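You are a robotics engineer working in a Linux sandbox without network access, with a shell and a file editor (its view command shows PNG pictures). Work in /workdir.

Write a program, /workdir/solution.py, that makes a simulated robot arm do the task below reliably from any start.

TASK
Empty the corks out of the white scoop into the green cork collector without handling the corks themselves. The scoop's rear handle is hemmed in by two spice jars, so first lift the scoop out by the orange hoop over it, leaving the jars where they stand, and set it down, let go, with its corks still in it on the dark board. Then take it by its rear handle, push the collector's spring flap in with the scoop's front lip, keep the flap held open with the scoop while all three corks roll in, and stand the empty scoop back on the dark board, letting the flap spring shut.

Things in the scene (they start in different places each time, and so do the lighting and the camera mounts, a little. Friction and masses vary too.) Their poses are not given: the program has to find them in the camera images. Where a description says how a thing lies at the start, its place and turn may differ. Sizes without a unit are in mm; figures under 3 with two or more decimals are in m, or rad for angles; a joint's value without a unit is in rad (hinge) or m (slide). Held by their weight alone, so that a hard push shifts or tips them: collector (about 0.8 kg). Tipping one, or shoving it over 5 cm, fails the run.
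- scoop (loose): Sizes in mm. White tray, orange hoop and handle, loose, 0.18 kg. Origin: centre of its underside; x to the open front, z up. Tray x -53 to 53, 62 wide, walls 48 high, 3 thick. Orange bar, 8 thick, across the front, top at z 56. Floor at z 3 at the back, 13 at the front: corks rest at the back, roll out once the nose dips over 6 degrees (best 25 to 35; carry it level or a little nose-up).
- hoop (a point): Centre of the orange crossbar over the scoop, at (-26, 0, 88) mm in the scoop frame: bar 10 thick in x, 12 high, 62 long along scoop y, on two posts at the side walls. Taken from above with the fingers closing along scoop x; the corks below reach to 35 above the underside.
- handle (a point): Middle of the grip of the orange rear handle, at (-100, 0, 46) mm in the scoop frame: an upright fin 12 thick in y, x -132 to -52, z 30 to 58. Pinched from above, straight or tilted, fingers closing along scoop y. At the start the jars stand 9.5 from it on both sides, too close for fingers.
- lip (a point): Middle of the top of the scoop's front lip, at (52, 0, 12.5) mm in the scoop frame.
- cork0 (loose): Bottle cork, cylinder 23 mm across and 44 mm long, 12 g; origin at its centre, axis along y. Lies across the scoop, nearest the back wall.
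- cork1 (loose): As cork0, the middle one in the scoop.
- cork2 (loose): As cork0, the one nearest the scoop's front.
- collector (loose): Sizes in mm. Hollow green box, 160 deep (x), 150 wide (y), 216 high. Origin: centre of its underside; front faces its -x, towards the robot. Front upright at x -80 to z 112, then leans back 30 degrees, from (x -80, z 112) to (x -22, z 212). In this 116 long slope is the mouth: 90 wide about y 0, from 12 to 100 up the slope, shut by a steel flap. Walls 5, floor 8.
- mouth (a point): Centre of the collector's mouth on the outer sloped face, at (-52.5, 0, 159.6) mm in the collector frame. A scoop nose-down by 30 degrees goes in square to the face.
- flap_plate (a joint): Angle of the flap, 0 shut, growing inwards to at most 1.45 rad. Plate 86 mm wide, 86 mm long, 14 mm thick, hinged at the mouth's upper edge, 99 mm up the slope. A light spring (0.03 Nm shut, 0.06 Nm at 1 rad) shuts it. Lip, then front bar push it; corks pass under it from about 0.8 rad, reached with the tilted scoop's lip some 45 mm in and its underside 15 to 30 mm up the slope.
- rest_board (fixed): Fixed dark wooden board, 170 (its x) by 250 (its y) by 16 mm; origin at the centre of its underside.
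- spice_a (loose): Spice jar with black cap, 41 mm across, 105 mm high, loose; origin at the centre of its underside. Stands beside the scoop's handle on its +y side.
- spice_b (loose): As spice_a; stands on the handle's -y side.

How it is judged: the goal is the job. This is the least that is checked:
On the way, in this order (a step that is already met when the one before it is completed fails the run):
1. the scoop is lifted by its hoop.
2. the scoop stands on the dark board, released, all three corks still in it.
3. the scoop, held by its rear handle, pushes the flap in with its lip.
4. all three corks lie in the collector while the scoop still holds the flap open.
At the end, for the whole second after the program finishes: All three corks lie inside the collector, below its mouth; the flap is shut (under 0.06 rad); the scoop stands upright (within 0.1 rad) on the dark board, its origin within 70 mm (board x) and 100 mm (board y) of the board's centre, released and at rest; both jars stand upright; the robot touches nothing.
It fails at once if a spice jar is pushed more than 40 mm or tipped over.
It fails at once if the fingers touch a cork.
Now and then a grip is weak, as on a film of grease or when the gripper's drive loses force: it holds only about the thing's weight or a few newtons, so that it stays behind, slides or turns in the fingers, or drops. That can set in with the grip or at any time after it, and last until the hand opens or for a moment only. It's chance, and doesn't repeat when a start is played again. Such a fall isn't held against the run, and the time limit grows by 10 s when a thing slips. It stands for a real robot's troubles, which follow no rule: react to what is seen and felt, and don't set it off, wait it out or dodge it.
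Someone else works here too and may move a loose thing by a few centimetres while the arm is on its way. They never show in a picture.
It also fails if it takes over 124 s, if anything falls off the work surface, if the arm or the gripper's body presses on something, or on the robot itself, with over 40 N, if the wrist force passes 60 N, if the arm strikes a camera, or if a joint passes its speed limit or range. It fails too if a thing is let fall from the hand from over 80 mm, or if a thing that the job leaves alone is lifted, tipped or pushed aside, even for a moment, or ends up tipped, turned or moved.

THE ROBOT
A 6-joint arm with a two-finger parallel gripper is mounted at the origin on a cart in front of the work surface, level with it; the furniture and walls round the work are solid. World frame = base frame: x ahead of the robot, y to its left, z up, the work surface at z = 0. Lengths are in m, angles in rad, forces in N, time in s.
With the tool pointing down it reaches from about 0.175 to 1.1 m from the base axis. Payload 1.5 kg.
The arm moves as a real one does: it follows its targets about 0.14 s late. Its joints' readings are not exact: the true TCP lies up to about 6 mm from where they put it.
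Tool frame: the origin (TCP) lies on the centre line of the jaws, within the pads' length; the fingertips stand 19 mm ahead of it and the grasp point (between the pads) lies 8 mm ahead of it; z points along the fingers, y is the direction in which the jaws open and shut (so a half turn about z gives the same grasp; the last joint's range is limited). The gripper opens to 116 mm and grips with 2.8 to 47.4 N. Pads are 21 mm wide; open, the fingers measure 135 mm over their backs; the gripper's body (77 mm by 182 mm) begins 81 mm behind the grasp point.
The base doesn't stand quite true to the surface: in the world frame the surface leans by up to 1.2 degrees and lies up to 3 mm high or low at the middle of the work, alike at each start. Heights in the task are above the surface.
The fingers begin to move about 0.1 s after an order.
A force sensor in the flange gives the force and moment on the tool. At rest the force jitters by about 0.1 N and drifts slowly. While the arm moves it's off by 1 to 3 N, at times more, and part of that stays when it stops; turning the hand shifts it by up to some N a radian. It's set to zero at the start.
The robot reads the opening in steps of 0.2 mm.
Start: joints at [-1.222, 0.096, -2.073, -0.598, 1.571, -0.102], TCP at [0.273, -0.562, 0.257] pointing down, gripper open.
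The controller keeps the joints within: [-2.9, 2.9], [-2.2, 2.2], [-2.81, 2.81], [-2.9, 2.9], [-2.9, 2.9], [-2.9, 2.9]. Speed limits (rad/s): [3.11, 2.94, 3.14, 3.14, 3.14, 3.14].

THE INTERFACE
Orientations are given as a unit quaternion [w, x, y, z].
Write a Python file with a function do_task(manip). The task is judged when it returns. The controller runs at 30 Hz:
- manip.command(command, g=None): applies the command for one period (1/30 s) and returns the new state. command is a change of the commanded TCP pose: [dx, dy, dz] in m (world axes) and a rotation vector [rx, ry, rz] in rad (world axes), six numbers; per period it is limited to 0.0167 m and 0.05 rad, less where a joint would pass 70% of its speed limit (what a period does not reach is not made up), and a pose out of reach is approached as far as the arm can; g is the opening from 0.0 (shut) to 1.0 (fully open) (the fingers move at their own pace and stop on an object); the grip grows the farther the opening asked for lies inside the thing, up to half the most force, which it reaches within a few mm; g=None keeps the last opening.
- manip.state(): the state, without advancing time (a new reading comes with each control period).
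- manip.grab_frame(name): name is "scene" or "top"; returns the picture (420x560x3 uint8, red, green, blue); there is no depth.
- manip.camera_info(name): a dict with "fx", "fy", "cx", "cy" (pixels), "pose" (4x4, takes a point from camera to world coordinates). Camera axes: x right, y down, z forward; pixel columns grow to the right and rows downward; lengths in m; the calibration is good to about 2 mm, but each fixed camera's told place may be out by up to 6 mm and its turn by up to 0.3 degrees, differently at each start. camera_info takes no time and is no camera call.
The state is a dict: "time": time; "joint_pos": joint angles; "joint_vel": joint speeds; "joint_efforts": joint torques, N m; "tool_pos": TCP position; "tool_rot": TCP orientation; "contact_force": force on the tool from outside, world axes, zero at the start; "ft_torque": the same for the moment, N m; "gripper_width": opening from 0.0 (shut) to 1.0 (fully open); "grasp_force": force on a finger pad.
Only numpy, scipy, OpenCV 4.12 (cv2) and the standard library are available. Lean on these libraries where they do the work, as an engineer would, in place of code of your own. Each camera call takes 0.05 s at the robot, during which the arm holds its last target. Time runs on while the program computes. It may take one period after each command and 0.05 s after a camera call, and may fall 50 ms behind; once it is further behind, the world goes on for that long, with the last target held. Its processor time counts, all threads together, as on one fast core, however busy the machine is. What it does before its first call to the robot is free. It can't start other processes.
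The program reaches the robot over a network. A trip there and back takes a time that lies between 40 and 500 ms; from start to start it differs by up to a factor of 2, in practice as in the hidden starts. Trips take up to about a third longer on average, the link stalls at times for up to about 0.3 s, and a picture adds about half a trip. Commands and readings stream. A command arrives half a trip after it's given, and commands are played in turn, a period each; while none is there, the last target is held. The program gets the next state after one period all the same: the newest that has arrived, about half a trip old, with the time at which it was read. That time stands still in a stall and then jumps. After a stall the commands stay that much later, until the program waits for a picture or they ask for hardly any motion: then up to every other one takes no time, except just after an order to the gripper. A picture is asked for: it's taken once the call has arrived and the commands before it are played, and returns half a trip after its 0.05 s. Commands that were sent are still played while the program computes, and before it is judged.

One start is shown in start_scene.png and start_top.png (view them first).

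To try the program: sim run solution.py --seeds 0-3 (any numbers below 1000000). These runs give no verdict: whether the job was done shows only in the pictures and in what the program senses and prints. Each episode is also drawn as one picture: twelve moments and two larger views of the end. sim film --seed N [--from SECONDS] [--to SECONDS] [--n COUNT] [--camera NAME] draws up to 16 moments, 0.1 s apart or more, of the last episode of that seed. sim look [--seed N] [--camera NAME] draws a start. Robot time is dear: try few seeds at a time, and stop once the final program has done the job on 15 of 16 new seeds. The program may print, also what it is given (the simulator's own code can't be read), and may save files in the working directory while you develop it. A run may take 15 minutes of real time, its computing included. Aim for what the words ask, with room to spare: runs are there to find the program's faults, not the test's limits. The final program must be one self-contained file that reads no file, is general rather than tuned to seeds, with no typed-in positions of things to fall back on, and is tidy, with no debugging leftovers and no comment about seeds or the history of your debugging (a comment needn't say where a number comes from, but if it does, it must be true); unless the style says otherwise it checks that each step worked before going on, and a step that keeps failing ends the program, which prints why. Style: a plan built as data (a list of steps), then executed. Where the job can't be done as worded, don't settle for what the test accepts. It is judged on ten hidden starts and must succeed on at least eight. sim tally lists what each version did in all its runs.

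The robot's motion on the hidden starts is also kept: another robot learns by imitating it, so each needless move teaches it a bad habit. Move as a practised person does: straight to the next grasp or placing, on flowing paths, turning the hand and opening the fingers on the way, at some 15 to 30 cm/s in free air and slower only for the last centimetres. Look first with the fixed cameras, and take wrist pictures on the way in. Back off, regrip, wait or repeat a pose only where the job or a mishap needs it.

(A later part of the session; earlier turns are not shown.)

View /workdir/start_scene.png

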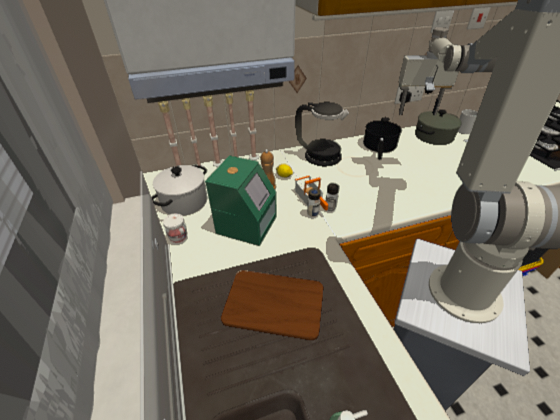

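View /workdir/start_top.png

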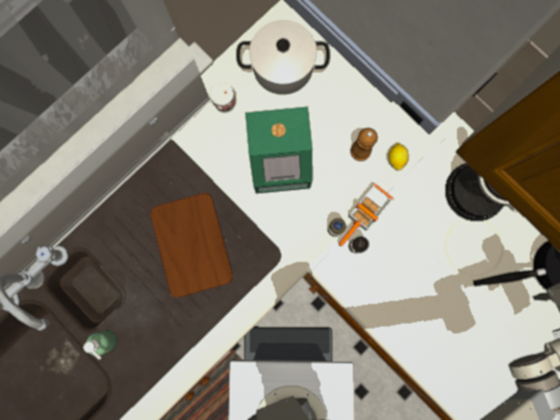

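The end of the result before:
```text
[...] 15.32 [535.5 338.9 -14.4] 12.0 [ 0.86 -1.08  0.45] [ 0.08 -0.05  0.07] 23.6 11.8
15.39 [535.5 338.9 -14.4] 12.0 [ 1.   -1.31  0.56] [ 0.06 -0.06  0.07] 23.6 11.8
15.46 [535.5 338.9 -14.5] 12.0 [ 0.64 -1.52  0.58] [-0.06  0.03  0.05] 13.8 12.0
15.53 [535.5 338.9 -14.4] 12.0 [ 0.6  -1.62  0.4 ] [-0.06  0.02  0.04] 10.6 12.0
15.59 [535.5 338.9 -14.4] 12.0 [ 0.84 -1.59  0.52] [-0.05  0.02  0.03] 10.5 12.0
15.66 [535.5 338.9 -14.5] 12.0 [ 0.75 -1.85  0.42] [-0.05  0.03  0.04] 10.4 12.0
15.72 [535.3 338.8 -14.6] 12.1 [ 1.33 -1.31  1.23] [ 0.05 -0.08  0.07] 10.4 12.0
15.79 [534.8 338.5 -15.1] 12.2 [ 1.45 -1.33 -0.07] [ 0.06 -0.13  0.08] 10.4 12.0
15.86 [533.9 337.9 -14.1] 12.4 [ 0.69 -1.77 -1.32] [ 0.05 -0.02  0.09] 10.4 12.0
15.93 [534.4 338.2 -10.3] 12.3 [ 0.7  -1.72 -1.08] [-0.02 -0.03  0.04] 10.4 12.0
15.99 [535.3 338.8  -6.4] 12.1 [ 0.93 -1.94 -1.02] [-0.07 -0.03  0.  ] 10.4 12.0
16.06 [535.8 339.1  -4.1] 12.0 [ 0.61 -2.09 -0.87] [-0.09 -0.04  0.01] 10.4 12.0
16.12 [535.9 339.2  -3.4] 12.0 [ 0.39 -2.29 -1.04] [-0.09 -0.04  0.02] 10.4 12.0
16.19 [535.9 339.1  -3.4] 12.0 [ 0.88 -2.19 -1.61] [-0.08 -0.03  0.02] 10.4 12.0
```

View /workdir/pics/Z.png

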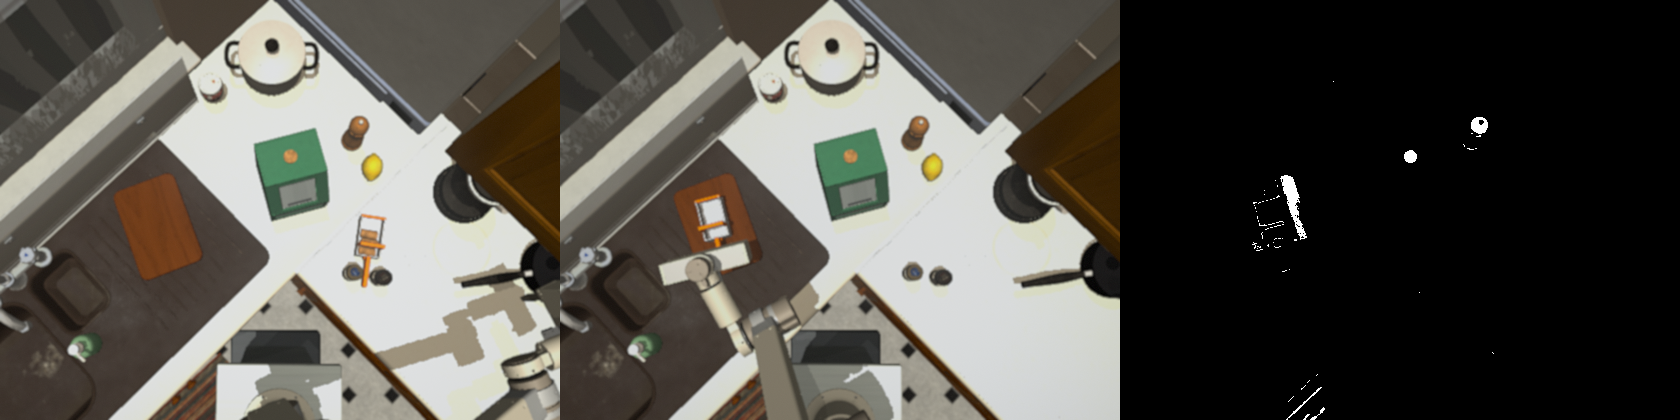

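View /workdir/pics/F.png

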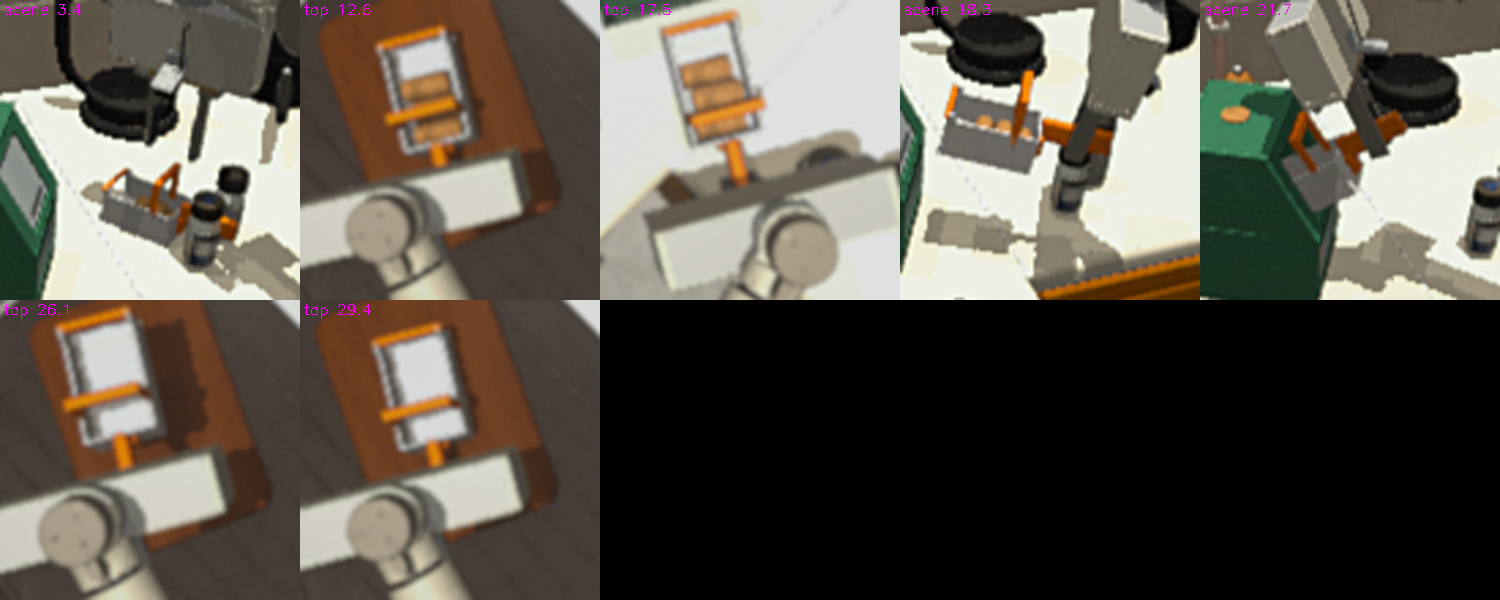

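```bash
cd /workdir; export OMP_NUM_THREADS=1; python3 - <<'E'
s=open('solution.py').read()
def rep(a,b):
    global s
    assert s.count(a)==1,(s.count(a),a)
    s=s.replace(a,b)
rep('''    before, now = (cv2.inRange(cv2.cvtColor(view.image, cv2.COLOR_RGB2HSV), (9, 95, 110), (19, 175, 255))
                   for view in (first, top))
    now[cv2.dilate(before, np.ones((7, 7))) > 0] = 0
''','''    now = cv2.inRange(cv2.cvtColor(top.image, cv2.COLOR_RGB2HSV), (9, 95, 110), (19, 175, 255))
    now[cv2.absdiff(first.image, top.image).max(axis=2) < 40] = 0
''')
rep('''    def force_step(self):''','''    def weak(self):
        return self.arm.mean("grasp_force") < 16

    def force_step(self):''')
rep('''        require(self.carry(route, 0.6, self.easing_grip(rest, 0.06), landed), "the scoop did not meet the board")
''','''        self.carry(route, 0.6, self.easing_grip(rest, 0.06), lambda: landed() or self.falters())
        require(not self.falters(), "the grip is weak")
        require(landed(), "the scoop did not meet the board")
''')
rep('''    def jolted(self):''','''    def falters(self):
        """Whether the grip has gone weak while the scoop is still right over where it stood."""
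        return self.weak() and norm(self.held[:2, 3] - self.scoop[:2, 3]) < 3 * MM

    def jolted(self):''')
rep('until=lambda: self.arm.mean("grasp_force") > 10)','until=lambda: not self.weak())')
rep('require(self.arm.mean("grasp_force") > 8, "the grip is weak")','require(not self.weak(), "the grip is weak")')
rep('''        return self.carry_again("carry to board")''','''        return self.regrip_hoop() if self.falters() else self.carry_again("carry to board")''')
rep("self.arm.wait(1.2, until=lambda: not","self.arm.wait(0.9, until=lambda: not")
open('solution.py','w').write(s)
E
python3 ts.py 2>&1 | cut -c1-40
cat > inj.py <<'E'

_cmd=Rec.command
def _inj(s,c,g=None):
    if g is not None: s.g=g
    name,k=s.marks[-1]; n=len(s.log)-k
    if not hasattr(s,'todo'): s.todo=list(FAULTS[round(s.infos['top']['pose'][0,3],4)]); s.act=None
    if s.act is None and s.todo and s.todo[0][0]==name and n>=s.todo[0][1]:
        s.act=list(s.todo.pop(0)[2:]); print('   >>> inject',name,s.act)
    if s.act:
        s.act[1]-=1
        if s.act[1]<0 or s.g>.3: s.act=None
        else: return _cmd(s,c,s.act[0]/116)
    return _cmd(s,c,getattr(s,'g',None))
Rec.command=_inj
FAULTS={0.3408:[('carry to board',0,9.95,999),('hold flap',5,11.9,999)],
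 0.3561:[('carry to board',8,14,5),('carry to mouth',25,12.15,2)],
 0.357:[('carry to board',62,14,5),('push flap',4,12.15,2)]}
E
cat solution.py rec.py inj.py > dev2.py; sim run dev2.py --seeds 2-4 > out.txt;  grep -vE "grip hoop|grip handle|release" out.txt
```

```text
data/shove.pkl True True [-6.7 -6.2 -6.2
data/r_0.33008.pkl False True [-7.9 -7.9
data/r_0.33113.pkl False True [-6.7 -6.2
data/r_0.33661.pkl False True [11.1 11.5
data/r_0.33802.pkl False True [16.7 17.3
data/r_0.33890.pkl False True [-0.5  0.5
data/r_0.33962.pkl False True [-1.4 -0.9
data/r_0.34077.pkl False True [0.9 9.  9
data/r_0.35328.pkl False True [10.3 10.8
data/r_0.35345.pkl False True [-1.  -0.5
data/r_0.35364.pkl False True [3.4 3.9 3
data/r_0.35478.pkl False True [14.8 15.3
data/r_0.35496.pkl False True [6.2 6.7 6
data/r_0.35607.pkl False True [5.7 5.7 6
data/r_0.35614.pkl False True [-1.  -1. 
data/r_0.35701.pkl False True [-3.8 -3.3
data/r_0.35703.pkl False True [-3.2 -3.2
data/r_0.36118.pkl False True [7.1 7.4 7
seed 2: ran (35.02 s, 0.38 s of it while the program computed)
  peaks (forces smoothed over 0.04 s; joint_speed as a share of its limit): {'wrist_N': 33.53, 'joint_speed': 0.48}
  printed:
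     0.0 find things    dF=0.0 q3=0.00 S1=0.93 B2=1.00 C2=0.97 S2=0.89 scoop [ 466.5 -208.1   -1.7  -46.9] col [688.7  30.3  -1.2 -13.8]
     0.8 reach hoop     dF=3.0 q3=-2.46 S1=0.83 C1=0.96 scoop [ 0.2 -0.5 -0.  -0.4] col [-0.2  0.1 -0.  -0.1]
       >>> inject carry to board [9.95, 999]
    'carry to board' failed: the grip is weak.
    'carry to board' failed: the grip is weak.
     9.6 carry to board dF=9.7 q3=-2.48 landed=1.8 gf=24
    14.7 reach handle   dF=2.6 q3=-2.40 S1=0.92 corks=2.81 C1=1.00 bias [-1.9  0.5 -0. ] scoop [0.  3.4 0.  1.2] col [-1.8 -0.2  0.   0.1]
    18.7 heft           dF=2.2 q3=-2.41 tilt=12 M=0.246
    19.4 carry to mouth dF=2.3 q3=-2.70 S2=0.97 held-nominal [ 0.3  2.   1.1 -0.  -0.2  0. ] nose [-42.6   1.9  17.2  -0.  -39.2   0. ] C2=0.93 col [-0.3 -0.  -0.   0. ] gf=24
    21.8 push flap      dF=2.9 q3=-2.70 S1=0.79 held-nominal [-3.9  2.3 -9.   0.   5.6  0. ] nose [50.9  2.3  6.8  0.   5.6  0. ] C1=0.93 col [-0.   0.2  0.  -0.3] gf=24
       >>> inject hold flap [11.9, 999]
    25.1 hold flap      dF=1.8 q3=-2.04 gf=4 depth=50.4
    25.8 carry back     dF=2.7 q3=-2.57 S1=0.15 S1=0.99 held-nominal [-129.5   -5.8  -43.    -1.4   89.5   -1.4] nose [-235.6  238.8 -213.5    0.1   64.9    0.1] gf=3
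    'stand scoop' failed: the scoop ran into something.
    'carry back' failed: the scoop ran into something.
    'carry to mouth' failed: the scoop ran into something.
    Giving up: the scoop ran into something.
    data/r_0.34077.pkl
seed 3: stopped at 7.27 s: the force at the wrist passed 60 N (7.27 s, 0.3 s of it while the program computed)
  peaks (forces smoothed over 0.04 s; joint_speed as a share of its limit): {'wrist_N': 63.53, 'joint_speed': 0.33}
  printed:
     0.0 find things    dF=0.0 q3=0.00 S1=0.91 B2=0.99 C2=0.99 S2=0.84 scoop [ 561.  -239.5    2.   -18.1] col [699.4  43.   -0.8   3. ]
     0.9 reach hoop     dF=4.1 q3=-2.26 S1=0.81 C1=0.98 scoop [-0.4 -0.3  0.  -0.3] col [-0.3  0.3 -0.  -0.1]
       >>> inject carry to board [14, 5]
    'carry to board' failed: the grip is weak.
    data/r_0.35607.pkl
seed 4: ran (39.9 s, 1.46 s of it while the program computed)
  peaks (forces smoothed over 0.04 s; joint_speed as a share of its limit): {'wrist_N': 19.48, 'joint_speed': 0.47}
  printed:
     0.0 find things    dF=0.0 q3=0.00 S1=0.93 B2=1.00 C2=1.00 S2=0.84 scoop [ 534.2 -194.2    1.7  -27.5] col [708.4 106.2  -1.5 -14.4]
     0.9 reach hoop     dF=6.6 q3=-2.34 S1=0.79 C1=1.00 scoop [-0.2 -0.3 -0.  -0.1] col [-0.3  0.5  0.  -0.2]
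       >>> inject carry to board [14, 5]
    'carry to board' failed: the scoop slipped out of the fingers.
    10.9 reach hoop     dF=2.1 q3=-2.45 S2=0.06 S2=0.79 S1=0.87 C1=1.00 scoop [ 1.8 -2.4 -0.   0. ] col [ 0. -0. -0.  0.]
    14.4 carry to board dF=8.0 q3=-2.50 landed=1.5 gf=10
    18.4 reach handle   dF=4.2 q3=-2.38 S1=0.93 corks=2.78 C1=1.00 bias [ 2.1 -0.6 -0. ] scoop [ 0.   2.6  0.1 -0.3] col [ 2.5 -1.1 -0.   0.2]
    22.7 heft           dF=2.1 q3=-2.39 tilt=12 M=0.111
    'heft' failed: the scoop turns in the fingers.
    25.4 heft           dF=3.0 q3=-2.39 tilt=12 M=0.275
    26.1 carry to mouth dF=2.7 q3=-2.58 S2=0.92 held-nominal [-0.4 -0.4  3.2  0.  -0.3  0. ] nose [-44.5  -0.4  18.4   0.  -39.3  -0. ] C2=0.96 col [-0.4  0.4 -0.2  0.2] gf=24
       >>> inject push flap [12.15, 2]
    28.4 push flap      dF=3.1 q3=-2.58 S1=0.72 held-nominal [  9.5  -5.1 -12.3   0.    4.6   0. ] nose [64.3 -5.1  4.4  0.   4.6  0. ] C1=0.89 col [ 0.4  0.5 -0.  -0.3] gf=24
    31.7 hold flap      dF=1.3 q3=-1.96 gf=24 depth=51.0
    32.4 carry back     dF=3.3 q3=-2.46 S1=0.89 held-nominal [ -0.4  -2.5 -13.7  -0.    4.4  -0. ] nose [-72.1 132.6 -43.    0.  -21.3   0. ] corks=0.00 gf=24
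    35.0 stand scoop    dF=4.3 q3=-2.39 scoop [ 2.2 -2.5 -0.1  0.4]
    37.1 back off       dF=1.3 q3=-2.40 S1=0.82 corks=0.00 C1=1.00 scoop [ 1.2 -3.2 -0.   0.3] col [ 0.1 -0.9 -0.   0.1]
    38.4 look round     dF=0.0 q3=0.00 
    Done: the scoop is empty and stands on the board, and the flap is shut.
    data/r_0.35701.pkl
seed 2 drawn, picture: /workdir/pics/film_42_2.png
seed 3 drawn, picture: /workdir/pics/film_42_3.png
seed 4 drawn, picture: /workdir/pics/film_42_4.png
3 run
```

```bash
cd /workdir; python3 show.py data/r_0.34077.pkl; sim film --seed 2 --from 26 --to 33 --n 12; python3 tr.py data/r_0.34077.pkl 3 28 33
```

View /workdir/pics/F.png

```text
picture: /workdir/pics/part_1_2.png
28.05 [563.  270.  144.9] -0.9 [-0.69 -0.07 -2.22] [0.12 0.2  0.  ] 3.4 12.0
28.15 [559.6 291.6 140.6] -0.8 [-0.6   1.08 -2.15] [0.14 0.21 0.  ] 3.4 12.0
28.25 [557.1 304.9 137. ] -0.6 [ 0.62  1.03 -2.29] [0.15 0.21 0.  ] 3.4 12.0
28.71 [555.2 313.  134.8] -0.5 [ 0.32  0.32 -1.56] [0.05 0.18 0.01] 3.5 12.0
28.81 [555.  313.4 134.6] -0.5 [ 0.53  0.63 -1.46] [ 0.05  0.19 -0.  ] 3.5 12.0
28.91 [554.9 313.7 134.5] -0.4 [ 0.06  0.85 -1.4 ] [0.05 0.2  0.  ] 3.5 12.0
29.01 [555.  313.8 134.4] -0.4 [ 0.2   0.71 -1.57] [ 0.05  0.19 -0.01] 3.5 12.0
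29.11 [555.7 314.5 133.9] -0.4 [-0.17  0.7  -1.55] [ 0.06  0.21 -0.01] 3.5 12.0
29.21 [560.2 314.2 132.4] -0.3 [-1.49  0.61 -1.09] [ 0.1   0.27 -0.  ] 3.4 12.0
29.31 [571.4 311.1 130.7] -0.3 [-0.81  1.36 -2.13] [ 0.07  0.22 -0.01] 3.4 12.0
29.41 [586.7 306.9 129.6] -0.4 [-0.37  0.99 -1.8 ] [ 0.06  0.17 -0.01] 3.5 12.0
29.51 [602.4 302.5 128.4] -0.4 [-0.71  1.41  3.81] [-0.08  0.25 -0.01] 4.5 12.0
29.61 [618.5 298.4 127.4] -0.5 [-0.87  0.52  2.13] [-0.12  0.31 -0.03] 4.9 12.0
29.71 [633.3 294.1 124.8] -0.4 [-1.73  1.45  0.22] [ 0.03  0.31 -0.02] 2.9 12.0
29.81 [648.2 290.1 122.4] -0.4 [-1.2   1.1  -0.69] [ 0.06  0.33 -0.02] 3.5 12.0
29.91 [663.6 286.3 120.6] -0.4 [-1.43  0.98 -1.18] [ 0.06  0.33 -0.04] 3.5 12.0
30.01 [679.2 282.7 119.1] -0.4 [-1.02  0.98 -0.67] [ 0.07  0.33 -0.03] 3.5 12.0
30.11 [694.7 278.9 117.4] -0.4 [-0.92  0.87 -0.51] [ 0.07  0.34 -0.02] 3.5 12.0
30.21 [710.1 275.1 115.7] -0.4 [-1.53  2.07 -0.78] [ 0.05  0.32 -0.02] 3.5 12.0
30.31 [725.4 271.4 114.2] -0.5 [-0.51  0.66 -0.76] [ 0.05  0.31 -0.03] 3.5 12.0
30.41 [738.6 268.2 113.3] -0.6 [-0.38  1.33 -0.66] [ 0.03  0.26 -0.03] 3.5 12.0
30.51 [746.1 266.4 113.2] -0.6 [-0.37  1.02 -0.63] [ 0.02  0.26 -0.04] 3.6 12.0
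30.61 [747.2 266.2 113.6] -0.7 [-0.03  1.05 -0.48] [-0.01  0.07 -0.02] 3.5 12.0
30.71 [746.5 265.9 114. ] -0.6 [-0.26  0.83 -1.39] [ 0.03  0.12 -0.01] 3.5 12.0
30.81 [742.4 266.4 115.9] -0.6 [1.07 0.69 0.32] [-0.   -0.06  0.02] 3.5 12.0
30.91 [736.2 268.2 117.5] -0.6 [1.2  0.3  1.03] [-0.07 -0.13  0.01] 4.0 12.0
31.01 [730.1 270.  118.6] -0.6 [0.99 0.55 1.55] [-0.08 -0.15  0.02] 4.2 12.0
31.11 [724.5 271.7 119.4] -0.5 [1.2  0.18 1.38] [-0.09 -0.18  0.02] 4.2 12.0
31.21 [719.4 273.1 120.4] -0.5 [1.32 0.36 1.91] [-0.09 -0.19  0.01] 4.1 12.0
31.31 [714.5 274.4 121.5] -0.5 [1.58 0.28 2.58] [-0.1  -0.22  0.01] 4.1 12.0
31.41 [709.9 275.6 122.7] -0.5 [1.38 0.62 3.53] [-0.14 -0.31  0.02] 4.3 12.0
31.51 [705.5 276.8 124. ] -0.6 [2.3  0.6  6.16] [-0.21 -0.56  0.02] 4.7 12.0
31.61 [701.3 278.  124.8] -0.6 [2.6  0.13 9.05] [-0.28 -0.77  0.01] 5.0 12.0
31.71 [696.7 279.2 124.8] -0.6 [ 2.45  0.27 10.49] [-0.29 -0.73 -0.  ] 4.8 12.0
31.81 [691.1 280.4 123.3] -0.4 [1.88 0.6  8.01] [-0.1  -0.44  0.  ] 3.5 12.0
31.91 [685.  281.5 121.2] -0.3 [1.   2.15 7.04] [ 0.16 -0.43  0.03] 3.5 12.0
32.01 [680.2 282.8 120.7] -0.3 [0.96 2.24 7.  ] [ 0.16 -0.35  0.02] 3.4 12.0
32.11 [675.3 284.1 120.1] -0.3 [1.02 1.44 6.49] [ 0.17 -0.3   0.03] 3.4 12.0
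32.21 [670.3 285.3 119.5] -0.2 [0.49 2.25 6.66] [ 0.22 -0.27  0.03] 3.4 12.0
32.31 [665.4 286.6 118.9] -0.2 [0.72 2.57 7.03] [ 0.23 -0.2   0.04] 3.5 12.0
32.41 [660.5 287.8 118.2] -0.2 [-0.19  2.04  6.86] [ 0.27 -0.17  0.04] 3.5 12.0
32.51 [655.8 289.1 117.3] -0.2 [-0.63  1.99  7.17] [ 0.26 -0.08  0.03] 3.4 12.0
32.61 [651.2 290.3 115.9] -0.2 [-0.73  2.14  7.29] [ 0.26 -0.01  0.04] 3.4 12.0
32.71 [647.5 291.1 114.8] -0.4 [2.52 1.3  9.07] [-0.07 -0.72  0.01] 4.3 12.0
32.81 [644.  292.  113.8] -0.5 [2.81 0.33 9.08] [-0.3  -0.73 -0.01] 4.4 12.0
32.91 [639.3 293.  111.2] -0.4 [1.41 0.71 7.33] [-0.12 -0.57  0.01] 3.6 12.0
```

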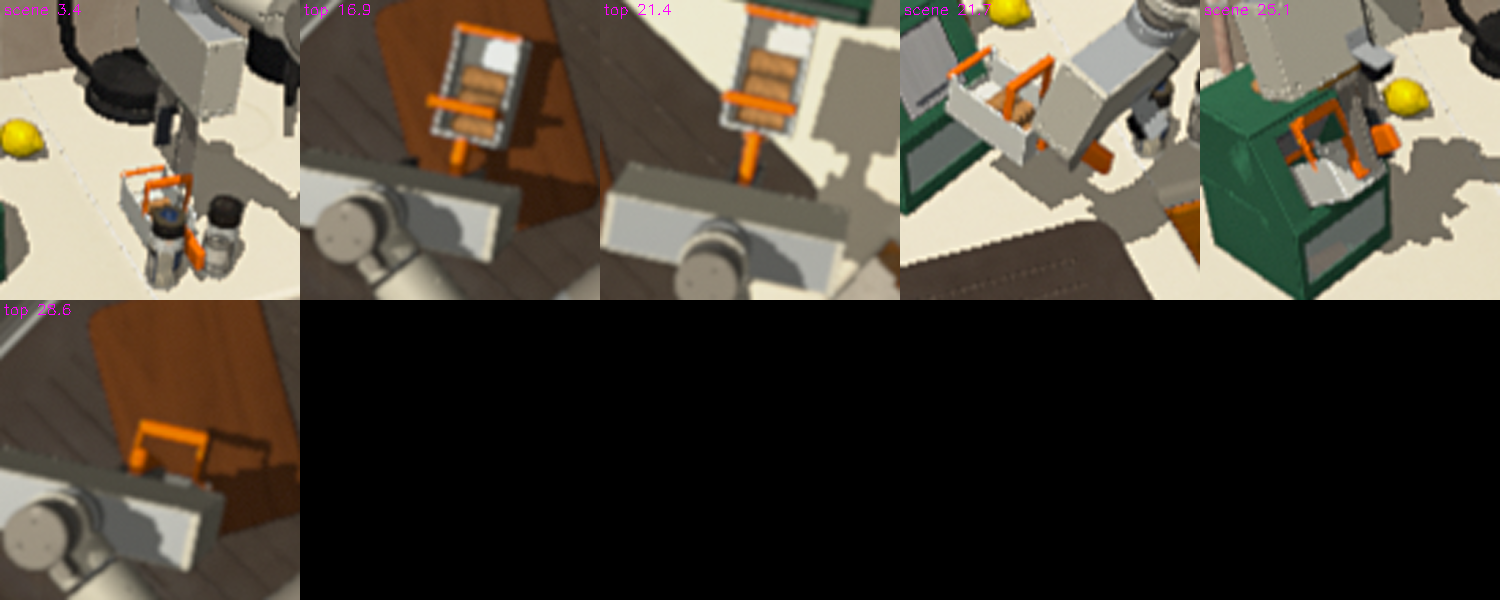

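```bash
cd /workdir; export OMP_NUM_THREADS=1; python3 - <<'E'
s=open('solution.py').read()
def rep(a,b):
    global s
    assert s.count(a)==1,(s.count(a),a)
    s=s.replace(a,b)
def between(a,b,new):
    global s
    i=s.index(a); j=s.index(b,i) if b else len(s)
    s=s[:i]+new+s[j:]
between("    def falters","    def jolted",'''    def falters(self):
        """Whether the grip has gone weak while the scoop has hardly left its place."""
        return self.weak() and self.near(self.scoop, 0.014)

''')
rep("route = [(lifted, BRISK), *self.swing(lifted, raised(rest, 0.045)),","route = [(raised(self.held, 0.01), SLOW), (lifted, BRISK), *self.swing(lifted, raised(rest, 0.045)),")
rep("self.arm.move([(self.scoop, SLOW)], self.grip, ease=0.25)","self.arm.move([(self.scoop, SLOW)], self.grip, self.easing_grip(self.scoop, 0.02), ease=0.25)")
between("    def stand_scoop","    def look_round",'''    def stand_scoop(self):
        """Lower the hand to the height of its grasp.

        A sunken nose lands first and the hand arcs back about it, a little wide so that it is
        dragged rather than jammed; this lays the scoop flat even from hanging.
        """
        sag = np.clip(dip_of(self.handle_grasp @ self.grip), 0, 76 * DEG)
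        self.grip, rest = inv(self.handle_grasp), self.rest_pose()
        arc = [rest @ pose((apply(about(NOSE, dip=dip), HANDLE_POINT) - HANDLE_POINT) * (1.2, 1, 1))
               for dip in np.linspace(sag + 4 * DEG, 0, 13)]
        route = [(raised(arc[0], 0.015), BRISK)] + [(T, 0.05) for T in arc[1:]]
        hanging = sag > 45 * DEG
        if self.carry(route, 0.45, self.easing_grip(rest, 1.0 if hanging else 0.02), bump=30 if hanging else 10,
                      until=lambda: self.near(rest, 0.02) and self.force_step()[2] > 8):
            self.stop_pressing()
        self.let_go()

''')
rep("opening=None, until=lambda: False):\n        \"\"\"Take the held","opening=None, until=lambda: False, bump=10):\n        \"\"\"Take the held")
rep("norm(self.force_step()) > 10)","norm(self.force_step()) > bump)")
rep("[(raised(arc[0], 0.015), BRISK)]","[(raised(arc[0], 0.005 + 0.015 * np.sin(sag)), BRISK)]")
rep("raised(self.rest_pose(), 0.12) @ VIEWING","raised(self.rest_pose(), 0.125) @ VIEWING")
open('solution.py','w').write(s)
E
python3 - <<'E'
s=open('/workdir/inj.py').read()
s=s[:s.index('FAULTS={')]+'''FAULTS={0.3408:[('grip hoop',99,0,0)][:0]+[('hold flap',5,11.9,999)],
 0.3561:[('carry to board',8,14,5),('carry to mouth',25,12.3,3),('carry back',50,12.3,6)],
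 0.357:[('carry to board',0,9.95,999),('push flap',1,12.3,3)]}
'''
open('/workdir/inj.py','w').write(s)
E
cat solution.py rec.py inj.py > dev2.py; sim run dev2.py --seeds 2-4 > out.txt;  grep -vE "grip hoop|grip handle|release" out.txt
```

```text
seed 2: ran (33.92 s, 0.53 s of it while the program computed)
  peaks (forces smoothed over 0.04 s; joint_speed as a share of its limit): {'wrist_N': 24.86, 'joint_speed': 0.49}
  printed:
     0.0 find things    dF=0.0 q3=0.00 S1=0.93 B2=1.00 C2=0.97 S2=0.89 scoop [ 466.5 -208.1   -1.7  -46.9] col [688.7  30.3  -1.2 -13.8]
     0.9 reach hoop     dF=3.4 q3=-2.46 S1=0.83 C1=0.96 scoop [ 0.2 -0.5 -0.  -0.4] col [-0.2  0.2 -0.  -0.1]
     5.3 carry to board dF=8.7 q3=-2.48 landed=1.6 gf=24
    10.5 reach handle   dF=3.1 q3=-2.40 S1=0.94 corks=2.81 C1=1.00 bias [-2.   0.5 -0. ] scoop [0.  3.  0.  1.2] col [-1.9 -0.2  0.   0.1]
    14.6 heft           dF=2.1 q3=-2.41 tilt=12 M=0.247
    15.2 carry to mouth dF=1.9 q3=-2.70 S2=0.97 held-nominal [ 0.6  1.8  1.  -0.  -0.3  0. ] nose [-42.3   1.8  17.3  -0.  -39.3   0. ] C2=0.93 col [-0.2 -0.  -0.   0.1] gf=24
    17.6 push flap      dF=2.6 q3=-2.70 S1=0.77 held-nominal [  5.8  -4.1 -11.8  -0.1   6.3   0. ] nose [60.5 -4.2  3.4 -0.1  6.3  0. ] C1=0.93 col [-0.1  0.3  0.  -0.4] gf=24
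       >>> inject hold flap [11.9, 999]
    20.9 hold flap      dF=1.7 q3=-2.04 gf=3 depth=49.8
    21.6 carry back     dF=3.0 q3=-2.58 S1=0.16 S1=0.94 held-nominal [-126.9   -2.8  -56.4    0.1   88.7    0.1] nose [-231.   241.2 -220.4    0.1   64.7    0.1] gf=3
    24.5 stand scoop    dF=28.5 q3=-2.41 scoop [-2.1 -3.  -0.  -1.4]
    31.3 back off       dF=1.8 q3=-2.41 S1=0.93 corks=0.00 C1=1.00 scoop [-12.1   2.3   0.1   1.7] col [ 0.2 -0.3  0.   0.3]
    32.5 look round     dF=0.0 q3=0.00 
    Done: the scoop is empty and stands on the board, and the flap is shut.
    data/r_0.34077.pkl
seed 3: ran (40.47 s, 1.41 s of it while the program computed)
  peaks (forces smoothed over 0.04 s; joint_speed as a share of its limit): {'wrist_N': 25.43, 'joint_speed': 0.54}; upsets: ['collector was moved 25 mm at 7.8 s']
  printed:
     0.0 find things    dF=0.0 q3=0.00 S1=0.91 B2=0.99 C2=0.99 S2=0.84 scoop [ 561.  -239.5    2.   -18.1] col [699.4  43.   -0.8   3. ]
     0.8 reach hoop     dF=4.2 q3=-2.26 S1=0.81 C1=0.98 scoop [-0.4 -0.3  0.  -0.3] col [-0.3  0.4 -0.  -0.1]
       >>> inject carry to board [14, 5]
     5.6 carry to board dF=24.4 q3=-2.41 landed=19.1 gf=0
    10.1 reach handle   dF=2.0 q3=-2.45 S1=0.94 corks=2.78 C1=1.00 bias [-4.3 -0.2 -0. ] scoop [ 0.  -1.   0.   0.5] col [-15.9  21.6   0.2   0.1]
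    14.1 heft           dF=2.2 q3=-2.47 tilt=12 M=0.264
       >>> inject carry to mouth [12.3, 3]
    14.8 carry to mouth dF=3.0 q3=-2.76 S2=0.93 held-nominal [ 1.8 -2.5  2.   0.1 -0.1  0. ] nose [-41.9  -2.4  18.7   0.2 -39.1  -0.1] C2=0.96 col [-0.2  0.2 -0.3  0. ] gf=16
    'push flap' failed: the scoop slipped or caught on its way in.
    18.3 carry to mouth dF=6.4 q3=-2.74 S2=0.78 held-nominal [-12.1   0.9 -22.4  -0.   15.    0. ] nose [-30.4   0.9 -20.9  -0.  -23.5   0. ] C2=1.00 col [19.7  0.9 -0.1  0. ] gf=24
    20.4 push flap      dF=2.6 q3=-2.75 S1=0.65 S1=0.65 held-nominal [ 5.5 -4.7 -6.7 -0.   0.9  0. ] nose [60.5 -4.7 13.5 -0.   0.9  0. ] C1=0.96 col [-0.3  0.5  0.1 -0.1] gf=24
    24.2 hold flap      dF=0.6 q3=-2.18 gf=24 depth=54.7
       >>> inject carry back [12.3, 6]
    'carry back' failed: the scoop slipped out of the fingers.
    29.3 reach hoop     dF=2.3 q3=-2.49 S2=0.14 S2=0.85 S1=0.95 C1=1.00 scoop [ 0.6  6.1 -0.5  2.5] col [-0.  -0.   0.  -0.2]
    33.0 carry to board dF=5.2 q3=-2.53 landed=4.4 gf=10
    36.7 back off       dF=1.9 q3=-2.45 S1=0.82 corks=0.00 C1=1.00 scoop [-1.4 -4.2 -0.   0.9] col [ 0.3 -0.6  0.   0.3]
    39.0 look round     dF=0.0 q3=0.00 
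    'look round' failed: a cork seems to lie outside the collector.
    Giving up: that cannot be put right.
    data/r_0.35607.pkl
seed 4: ran (34.65 s, 0.4 s of it while the program computed)
  peaks (forces smoothed over 0.04 s; joint_speed as a share of its limit): {'wrist_N': 6.8, 'joint_speed': 0.47}
  printed:
     0.0 find things    dF=0.0 q3=0.00 S1=0.93 B2=1.00 C2=1.00 S2=0.84 scoop [ 534.2 -194.2    1.7  -27.5] col [708.4 106.2  -1.5 -14.4]
     0.9 reach hoop     dF=6.6 q3=-2.34 S1=0.79 C1=1.00 scoop [-0.2 -0.3 -0.  -0.1] col [-0.3  0.5  0.  -0.2]
       >>> inject carry to board [9.95, 999]
     5.8 carry to board dF=8.7 q3=-2.41 landed=7.2 gf=1
    10.6 reach handle   dF=4.4 q3=-2.38 S1=0.91 corks=2.78 C1=1.00 bias [ 2.  -0.5 -0. ] scoop [-0.   0.2  0.   0.3] col [ 2.3 -1.1 -0.   0.2]
    14.8 heft           dF=1.8 q3=-2.40 tilt=12 M=0.023
    'heft' failed: the grip is weak.
    17.4 heft           dF=3.4 q3=-2.40 tilt=12 M=0.284
    18.1 carry to mouth dF=2.5 q3=-2.58 S2=0.88 held-nominal [ 9.  -0.9  1.5 -0.  -0.4  0. ] nose [-36.2  -1.   23.1  -0.  -39.4   0. ] C2=0.87 C2=0.87 col [-0.1  0.4 -0.2  0.1] gf=24
       >>> inject push flap [12.3, 3]
    'push flap' failed: the scoop slipped or caught on its way in.
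    20.9 carry to mouth dF=3.0 q3=-2.59 S2=0.88 held-nominal [ 0.9 -2.  -2.2 -0.1  0.3  0. ] nose [-39.8  -2.1  14.6  -0.1 -38.7   0.1] C2=0.96 col [-0.1 -0.  -0.2 -0. ] gf=24
    22.9 push flap      dF=2.5 q3=-2.60 S1=0.77 held-nominal [ 11.4  -6.3 -12.6  -0.    5.3   0. ] nose [66.1 -6.3  3.5 -0.   5.3  0. ] C1=0.96 col [ 1.4  0.3  0.  -0.1] gf=24
    26.3 hold flap      dF=1.0 q3=-1.97 gf=24 depth=49.5
    27.0 carry back     dF=2.4 q3=-2.47 S1=0.83 held-nominal [-5.5 -1.2 -7.8 -0.   5.8  0. ] nose [-71.3 131.9 -37.1  -0.1 -18.9   0.1] corks=0.00 gf=24
    29.5 stand scoop    dF=4.1 q3=-2.39 scoop [ 2.  -0.1 -0.  -0. ]
    31.9 back off       dF=1.9 q3=-2.40 S1=0.81 corks=0.00 C1=1.00 scoop [ 8.9 -1.9 -0.   0.7] col [-0.1 -0.6 -0.   0. ]
    33.2 look round     dF=0.0 q3=0.00 
    Done: the scoop is empty and stands on the board, and the flap is shut.
    data/r_0.35701.pkl
seed 2 drawn, picture: /workdir/pics/film_45_2.png
seed 3 drawn, picture: /workdir/pics/film_45_3.png
seed 4 drawn, picture: /workdir/pics/film_45_4.png
3 run
```

```bash
cd /workdir; python3 show.py data/r_0.35607.pkl; python3 tr.py data/r_0.35607.pkl 1 16.6 19.6; cp data/r_0.35607.pkl data/slip2.pkl
```

View /workdir/pics/F.png

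```text
17.40 [573.5  60.  146.8] -9.1 [-1.57  0.31 -2.9 ] [-0.    0.59  0.01] 23.7 11.8
17.43 [573.5  59.9 146.8] -9.1 [-1.81  0.21 -2.84] [-0.01  0.65 -0.  ] 23.7 11.8
17.47 [573.6  59.8 146.8] -9.1 [-1.49  0.29 -2.46] [-0.03  0.57 -0.01] 23.7 11.8
17.50 [573.5  59.7 146.8] -9.1 [-1.61  0.32 -2.88] [-0.01  0.64 -0.  ] 23.7 11.8
17.53 [573.6  59.7 146.8] -9.1 [-1.41  0.15 -2.55] [-0.    0.58 -0.01] 23.7 11.8
17.57 [573.6  59.6 146.8] -9.1 [-1.41  0.45 -2.86] [-0.    0.63 -0.01] 23.7 11.8
17.60 [573.6  59.6 146.8] -9.1 [-1.25  0.42 -2.58] [-0.01  0.6  -0.01] 23.7 11.8
17.63 [573.6  59.6 146.8] -9.1 [-1.22  0.05 -2.73] [-0.02  0.62 -0.01] 23.7 11.8
17.67 [573.6  59.6 146.8] -9.1 [-1.29  0.24 -2.75] [-0.02  0.6  -0.01] 23.7 11.8
17.70 [573.6  59.6 146.8] -9.1 [-1.27  0.41 -2.84] [-0.    0.61 -0.01] 23.7 11.8
17.73 [573.6  59.6 146.8] -9.1 [-1.55  0.41 -2.85] [-0.01  0.61 -0.01] 23.7 11.8
17.77 [573.6  59.6 146.8] -9.1 [-1.67  0.53 -2.32] [-0.01  0.63 -0.  ] 23.7 11.8
17.80 [573.6  59.6 145.9] -9.0 [-1.9   0.46 -1.71] [-0.01  0.6  -0.01] 23.7 11.8
17.83 [573.8  59.6 144.1] -8.6 [-2.35  0.75 -2.63] [-0.    0.67 -0.  ] 23.7 11.8
17.87 [574.5  59.5 142.1] -8.1 [-2.77  0.9  -3.39] [0.   0.74 0.  ] 23.7 11.8
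17.90 [576.   59.  140.6] -7.7 [-2.77 -0.29 -3.41] [-0.04  0.67 -0.01] 23.7 11.8
17.93 [578.3  58.5 139.6] -7.2 [-1.84  0.03 -3.25] [-0.03  0.64 -0.02] 23.7 11.8
17.97 [580.9  58.4 138.9] -6.8 [-1.72 -0.48 -2.79] [-0.02  0.61 -0.02] 23.7 11.8
18.00 [583.9  58.5 138.4] -6.3 [-1.17 -0.1  -2.89] [-0.02  0.59 -0.02] 23.7 11.8
18.03 [587.1  58.6 138.2] -5.9 [-1.64 -0.66 -2.53] [-0.01  0.58 -0.01] 23.7 11.8
18.07 [590.3  58.9 138.2] -5.5 [-1.74 -0.36 -2.73] [-0.01  0.54 -0.01] 23.7 11.8
18.10 [593.6  59.2 138.5] -5.1 [-2.48  0.1  -2.87] [-0.02  0.52 -0.01] 23.7 11.8
18.13 [596.7  59.5 139. ] -4.8 [-1.02 -0.73 -2.5 ] [-0.01  0.5  -0.  ] 23.7 11.8
18.17 [599.7  59.8 139.6] -4.5 [-0.69 -0.94 -2.62] [-0.    0.48  0.01] 23.7 11.8
18.20 [602.5  60.  140.1] -4.2 [-0.89 -0.5  -2.52] [-0.    0.47 -0.  ] 23.7 11.8
18.23 [605.1  60.2 140.3] -3.9 [-0.77 -0.06 -2.36] [0.01 0.47 0.  ] 23.7 11.8
18.27 [607.3  60.4 140.1] -3.6 [-0.88  0.67 -2.83] [ 0.02  0.46 -0.02] 23.7 11.8
18.30 [609.4  60.5 139.7] -3.3 [-0.87  0.91 -2.56] [0.01 0.48 0.  ] 23.7 11.8
18.33 [611.1  60.5 138.9] -2.9 [-3.66  0.51 -0.17] [-0.05  0.72 -0.04] 23.7 11.8
18.37 [612.8  60.6 138.2] -2.6 [-5.49  0.04  0.34] [-0.04  0.79 -0.02] 23.7 11.8
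18.40 [614.6  60.7 137.7] -2.3 [-5.56 -0.37  0.95] [-0.03  0.65 -0.03] 23.7 11.8
18.43 [616.3  60.9 137. ] -2.0 [-4.74 -0.14  1.11] [-0.03  0.63 -0.03] 23.7 11.8
18.47 [618.   61.3 136.2] -1.7 [-4.99 -0.04  0.38] [-0.06  0.66 -0.03] 23.7 11.8
18.50 [619.5  61.7 135.4] -1.4 [-4.29 -0.32  0.96] [-0.07  0.65 -0.06] 23.7 11.8
18.53 [621.1  62.1 134.6] -1.1 [-4.01 -0.15  0.55] [-0.07  0.64 -0.07] 23.7 11.8
18.57 [622.6  62.6 133.7] -0.8 [-4.33 -0.13  0.96] [-0.07  0.65 -0.08] 23.7 11.8
18.60 [624.  63. 133.] -0.5 [-3.44  0.06  0.18] [-0.1   0.5  -0.08] 23.7 11.8
18.63 [625.1  63.5 132.1] -0.3 [-5.77 -0.47 -2.51] [-0.09  1.34 -0.02] 23.7 11.8
18.67 [625.9  63.8 131.4] -0.0 [-2.47  0.32 -2.14] [-0.04  0.6  -0.03] 23.7 11.8
18.70 [626.4  64.  131. ] 0.1 [-4.21  0.33 -2.43] [-0.06  0.99 -0.05] 23.7 11.8
18.73 [626.5  64.2 130.7] 0.2 [-2.19  0.02 -2.31] [-0.09  0.65 -0.06] 23.7 11.8
18.77 [626.1  64.4 130. ] 0.3 [-1.33  0.66 -2.1 ] [0.05 0.33 0.02] 23.7 11.8
18.80 [625.2  64.5 128.9] 0.5 [-1.44  0.21 -3.22] [-0.01  0.44 -0.02] 23.7 11.8
18.83 [624.   64.6 128.1] 0.8 [-0.64  0.03 -3.28] [0.01 0.43 0.01] 23.7 11.8
18.87 [622.8  64.5 128.1] 1.0 [-1.33  0.07 -3.51] [-0.01  0.43 -0.01] 23.7 11.8
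18.90 [621.5  64.4 129.2] 1.1 [-0.68  0.03 -3.54] [-0.01  0.43  0.  ] 23.7 11.8
18.93 [620.1  64.4 131.1] 1.3 [-0.78 -0.24 -3.3 ] [-0.01  0.39  0.  ] 23.7 11.8
18.97 [618.4  64.3 133.5] 1.4 [-0.48  0.67 -2.57] [-0.    0.33 -0.01] 23.7 11.8
19.00 [616.   64.3 135.9] 1.5 [-0.43  0.06 -2.73] [-0.01  0.31 -0.01] 23.7 11.8
19.03 [612.8  64.3 138.3] 1.7 [-0.27  0.07 -1.86] [-0.01  0.17 -0.  ] 23.7 11.8
19.07 [608.9  64.3 140.5] 1.8 [ 0.09 -0.22 -2.85] [-0.01  0.29 -0.01] 23.7 11.8
19.10 [604.6  64.3 142.8] 1.9 [-0.71 -0.   -3.05] [-0.01  0.36 -0.02] 23.7 11.8
19.13 [599.9  64.5 145.3] 1.7 [-0.16  0.17 -2.81] [-0.02  0.29 -0.01] 23.7 11.8
19.17 [595.1  64.7 147.8] 1.5 [ 0.22 -0.23 -1.69] [-0.01  0.28 -0.01] 23.7 11.8
19.20 [589.5  64.9 149. ] 1.2 [-0.    0.11 -2.  ] [0.05 0.33 0.01] 23.7 11.8
19.23 [583.9  64.9 149.8] 0.7 [-1.19 -0.56 -2.15] [0.01 0.46 0.02] 23.7 11.8
19.27 [579.4  65.  151.1] -0.1 [-1.62  0.02 -0.63] [ 0.01  0.28 -0.  ] 23.7 11.8
19.30 [576.   65.  152.7] -1.1 [-1.04  0.4  -1.64] [0.03 0.53 0.  ] 23.7 11.8
19.33 [573.3  65.  153.6] -2.2 [-1.45 -0.25 -2.08] [ 0.01  0.52 -0.01] 23.7 11.8
19.37 [571.2  65.  154.2] -3.4 [-1.91 -0.3  -1.35] [-0.    0.41  0.  ] 23.7 11.8
19.40 [570.   64.9 154.3] -4.5 [-1.74 -0.83 -1.51] [ 0.    0.39 -0.02] 23.7 11.8
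19.43 [569.4  64.9 153.6] -5.4 [-2.5  -0.2  -2.59] [-0.01  0.71 -0.01] 23.7 11.8
19.47 [569.3  64.8 151.9] -6.2 [-2.07  0.1  -3.02] [-0.01  0.68  0.  ] 23.7 11.8
19.50 [569.5  64.9 149.8] -6.7 [-1.32 -0.61 -2.83] [-0.01  0.55 -0.01] 23.7 11.8
19.53 [570.1  64.9 147.7] -7.1 [-1.06 -0.18 -2.53] [-0.01  0.55 -0.01] 23.7 11.8
19.57 [570.8  64.9 145.8] -7.4 [-1.23  0.53 -2.82] [ 0.    0.58 -0.01] 23.7 11.8
```

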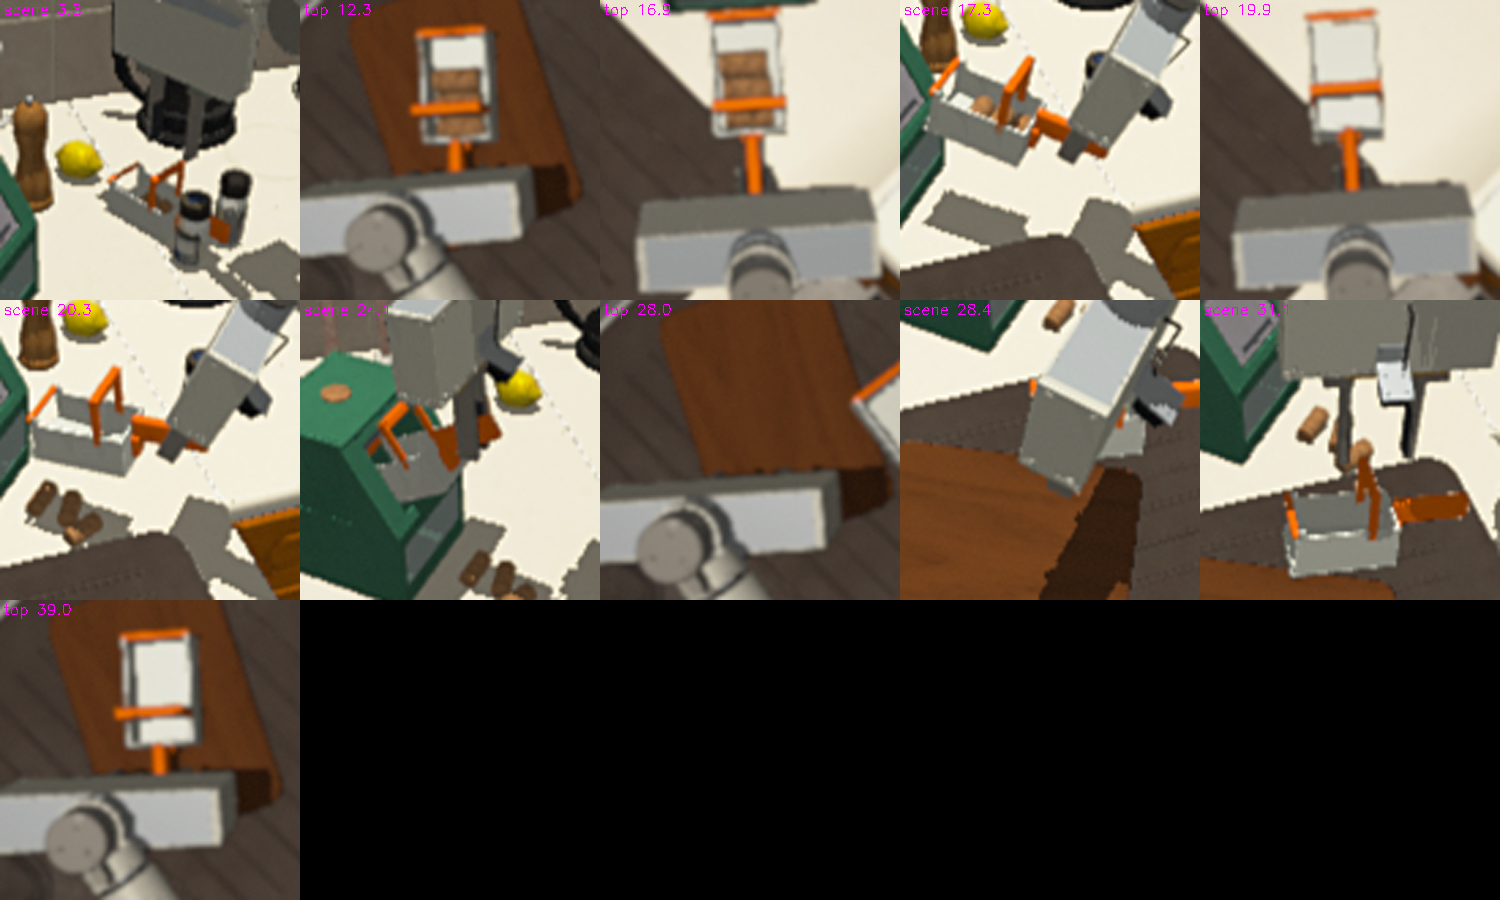

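```bash
cd /workdir; export OMP_NUM_THREADS=1; python3 - <<'E'
import pickle,glob
from solution import *
for f in sorted(glob.glob('data/r_*'))+['data/shove.pkl']:
    d=pickle.load(open(f,'rb'));L=[s for _,_,s in d['log']];o=[]
    for (n,k),(_,k2) in zip(d['marks'],d['marks'][1:]):
        if n in('carry to mouth','push flap'):
            if n=='push flap':k2=min(k2,k+50)
            st=[(L[i]['ft_torque']-np.mean([s['ft_torque'] for s in L[i-8:i-2]],0))@-Rotation.from_quat(np.roll(L[i]['tool_rot'],-1)).as_matrix()[:,1] for i in range(k,k2)]
            o.append('%s %.2f@%d'%(n[:4],max(st),np.argmax(st)))
    print(f[5:],*o,sep=' | ')
E
sed -n '/^HOOP_POINT/,/^class Job/p;/def carry_to_mouth/,/def hold_flap/p;/def put_back/,$p' solution.py
```

```text
r_0.33008.pkl | carr 0.11@41 | push 0.07@13
r_0.33113.pkl | carr 0.12@32 | push 0.13@14
r_0.33661.pkl | carr 0.12@0 | push 0.13@15
r_0.33802.pkl | carr 0.11@34 | push 0.15@15
r_0.33890.pkl | carr 0.07@36 | push 0.15@14
r_0.33962.pkl | carr 0.17@0 | push 0.08@13
r_0.34077.pkl | carr 0.10@34 | push 0.14@13
r_0.35328.pkl | carr 0.13@33 | push 0.16@14
r_0.35345.pkl | carr 0.06@45 | push 0.08@34
r_0.35364.pkl | carr 0.12@33 | push 0.13@15
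r_0.35478.pkl
r_0.35496.pkl | carr 0.11@16
r_0.35607.pkl | carr 0.29@37 | push 0.22@28 | carr 0.67@8 | push 0.18@35
r_0.35614.pkl | carr 0.07@36 | push 0.14@16
r_0.35701.pkl | carr 0.13@32 | push 0.05@1 | carr 0.25@29 | push 0.18@16
r_0.35703.pkl | carr 0.11@44 | push 0.06@15
r_0.36118.pkl | carr 0.11@36 | push 0.08@18
shove.pkl | carr 0.09@37 | push 0.39@27 | carr 0.53@27 | push 0.30@49
HOOP_POINT = (-0.026, 0, 0.085)
HANDLE_POINT = (-0.090, 0, 0.040)    # deep and a little forward, against the tray's moment
HANDLE_GRASPS = [grasp(HANDLE_POINT, tilt=tilt * DEG) for tilt in (12, 8, 4, 0)]
VIEWING = HANDLE_GRASPS[0]           # leaves the tray open to the top camera
OPEN = 0.052
FAST, BRISK, SLOW, CREEP = 0.28, 0.16, 0.07, 0.012
SETTLE = 0.17           # s for the arm to catch up with its target
HOVER = 0.055
OVER_JARS = 0.128
WEIGHT, FLANGE = 2.1, 0.165          # N, the full scoop; m from the grasp point back to the force sensor
BORNE_MOMENT = 0.06                  # N m about the pinch, well under that of the scoop held level
# Places at the mouth: the nose's depth and its height up the slope in mm, the scoop's dip in
# degrees, and the speed to get there. The scoop comes nose-up and high over the sill, and dips only
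# while its lip is well inside. There it keeps low, for near the hinge the flap is so hard to push
# that the collector would slide.
BEFORE_MOUTH = (-42, 16, -9)
WAY_IN = [(-14, 27, -4, 0.09), (0, 32, -2, 0.06), (23, 31.5, 2, 0.045),
          (26, 27, 14, 0.013), (30, 21, 26, 0.016), (39, 20, 30, 0.035)]
POURING = (55, 21, 30)
WAY_OUT = [(30, 23, 24, 0.07), (22, 31, 6, 0.03), (-30, 22, 4, 0.15)]
OPEN_DEPTH = 0.044


class Job:
    def carry_to_mouth(self):
        self.leave_for(self.at_mouth(*BEFORE_MOUTH))

    def push_flap(self):
        """Lip first, then tipping. A jolt stops it for as long as the corks cannot have rolled."""
        route = [(self.at_mouth(*place), speed) for *place, speed in WAY_IN] + [(self.pouring_pose(), 0.04)]
        stopped = self.carry(route, ease=0.35, until=lambda: dip_of(self.held) < 7 * DEG and self.jolted())
        require(not stopped, "the scoop slipped or caught on its way in")

    def hold_flap(self):
    def put_back(self):
        """Stand the scoop on the board, to take a fresh grip."""
        if not self.lost():
            self.carry_back()
            self.stand_scoop()
        return self.regroup()

    def pour_again(self):
        return self.regroup() if self.lost() else "carry to mouth"


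# -------------------------------------------------------------------- plan

Step = namedtuple("Step", "name act check recover")

FREE_THE_SCOOP = [
    Step("find things", Job.find_things, Job.check_found, Job.look_again),
    Step("reach hoop", Job.reach_hoop, Job.check_at_hoop, Job.regroup),
    Step("grip hoop", Job.grip_hoop, Job.check_gripped, Job.regrip_hoop),
    Step("carry to board", Job.carry_to_board, Job.check_held, Job.land_again),
    Step("release hoop", Job.release_hoop, Job.check_released, Job.regroup),
]
EMPTY_THE_SCOOP = [
    Step("reach handle", Job.hover_at_handle, Job.check_at_handle, Job.regroup),
    Step("grip handle", Job.grip_handle, Job.check_gripped, Job.regrip_handle),
    Step("heft", Job.heft, Job.check_borne, Job.regrip_handle),
    Step("carry to mouth", Job.carry_to_mouth, Job.check_at_mouth, Job.put_back),
    Step("push flap", Job.push_flap, Job.check_in_mouth, Job.pour_again),
    Step("hold flap", Job.hold_flap, Job.check_flap_held, Job.pour_again),
    Step("carry back", Job.carry_back, Job.check_emptied, Job.pour_again),
    Step("stand scoop", Job.stand_scoop, Job.check_released, Job.stand_again),
]
FINISH = [
    Step("back off", Job.hover_at_handle, Job.check_stands_empty, Job.regroup),
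    Step("look round", Job.look_round, Job.check_no_strays, None),
]
PLAN = FREE_THE_SCOOP + EMPTY_THE_SCOOP + FINISH
TRIES = 4


def plan_from(name, emptied):
    """The steps from `name` on. A scoop that was dropped empty is only put back on the board."""
    steps = PLAN[[step.name for step in PLAN].index(name):]
    if emptied and steps[0] in FREE_THE_SCOOP:
        return [step for step in steps if step not in EMPTY_THE_SCOOP]
    return steps


def do_task(manip):
    job, failures, steps = Job(manip), Counter(), list(PLAN)
    while steps:
        step = steps.pop(0)
        try:
            step.act(job)
            step.check(job)
        except Mishap as mishap:
            failures[step.name] += 1
            print(f"'{step.name}' failed: {mishap}.")
            try:
                require(step.recover, "that cannot be put right")
                require(failures[step.name] < TRIES, f"it has failed {TRIES} times")
                steps = plan_from(step.recover(job), job.emptied)
            except Mishap as reason:
                print(f"Giving up: {reason}.")
                return
    print("Done: the scoop is empty and stands on the board, and the flap is shut.")
```

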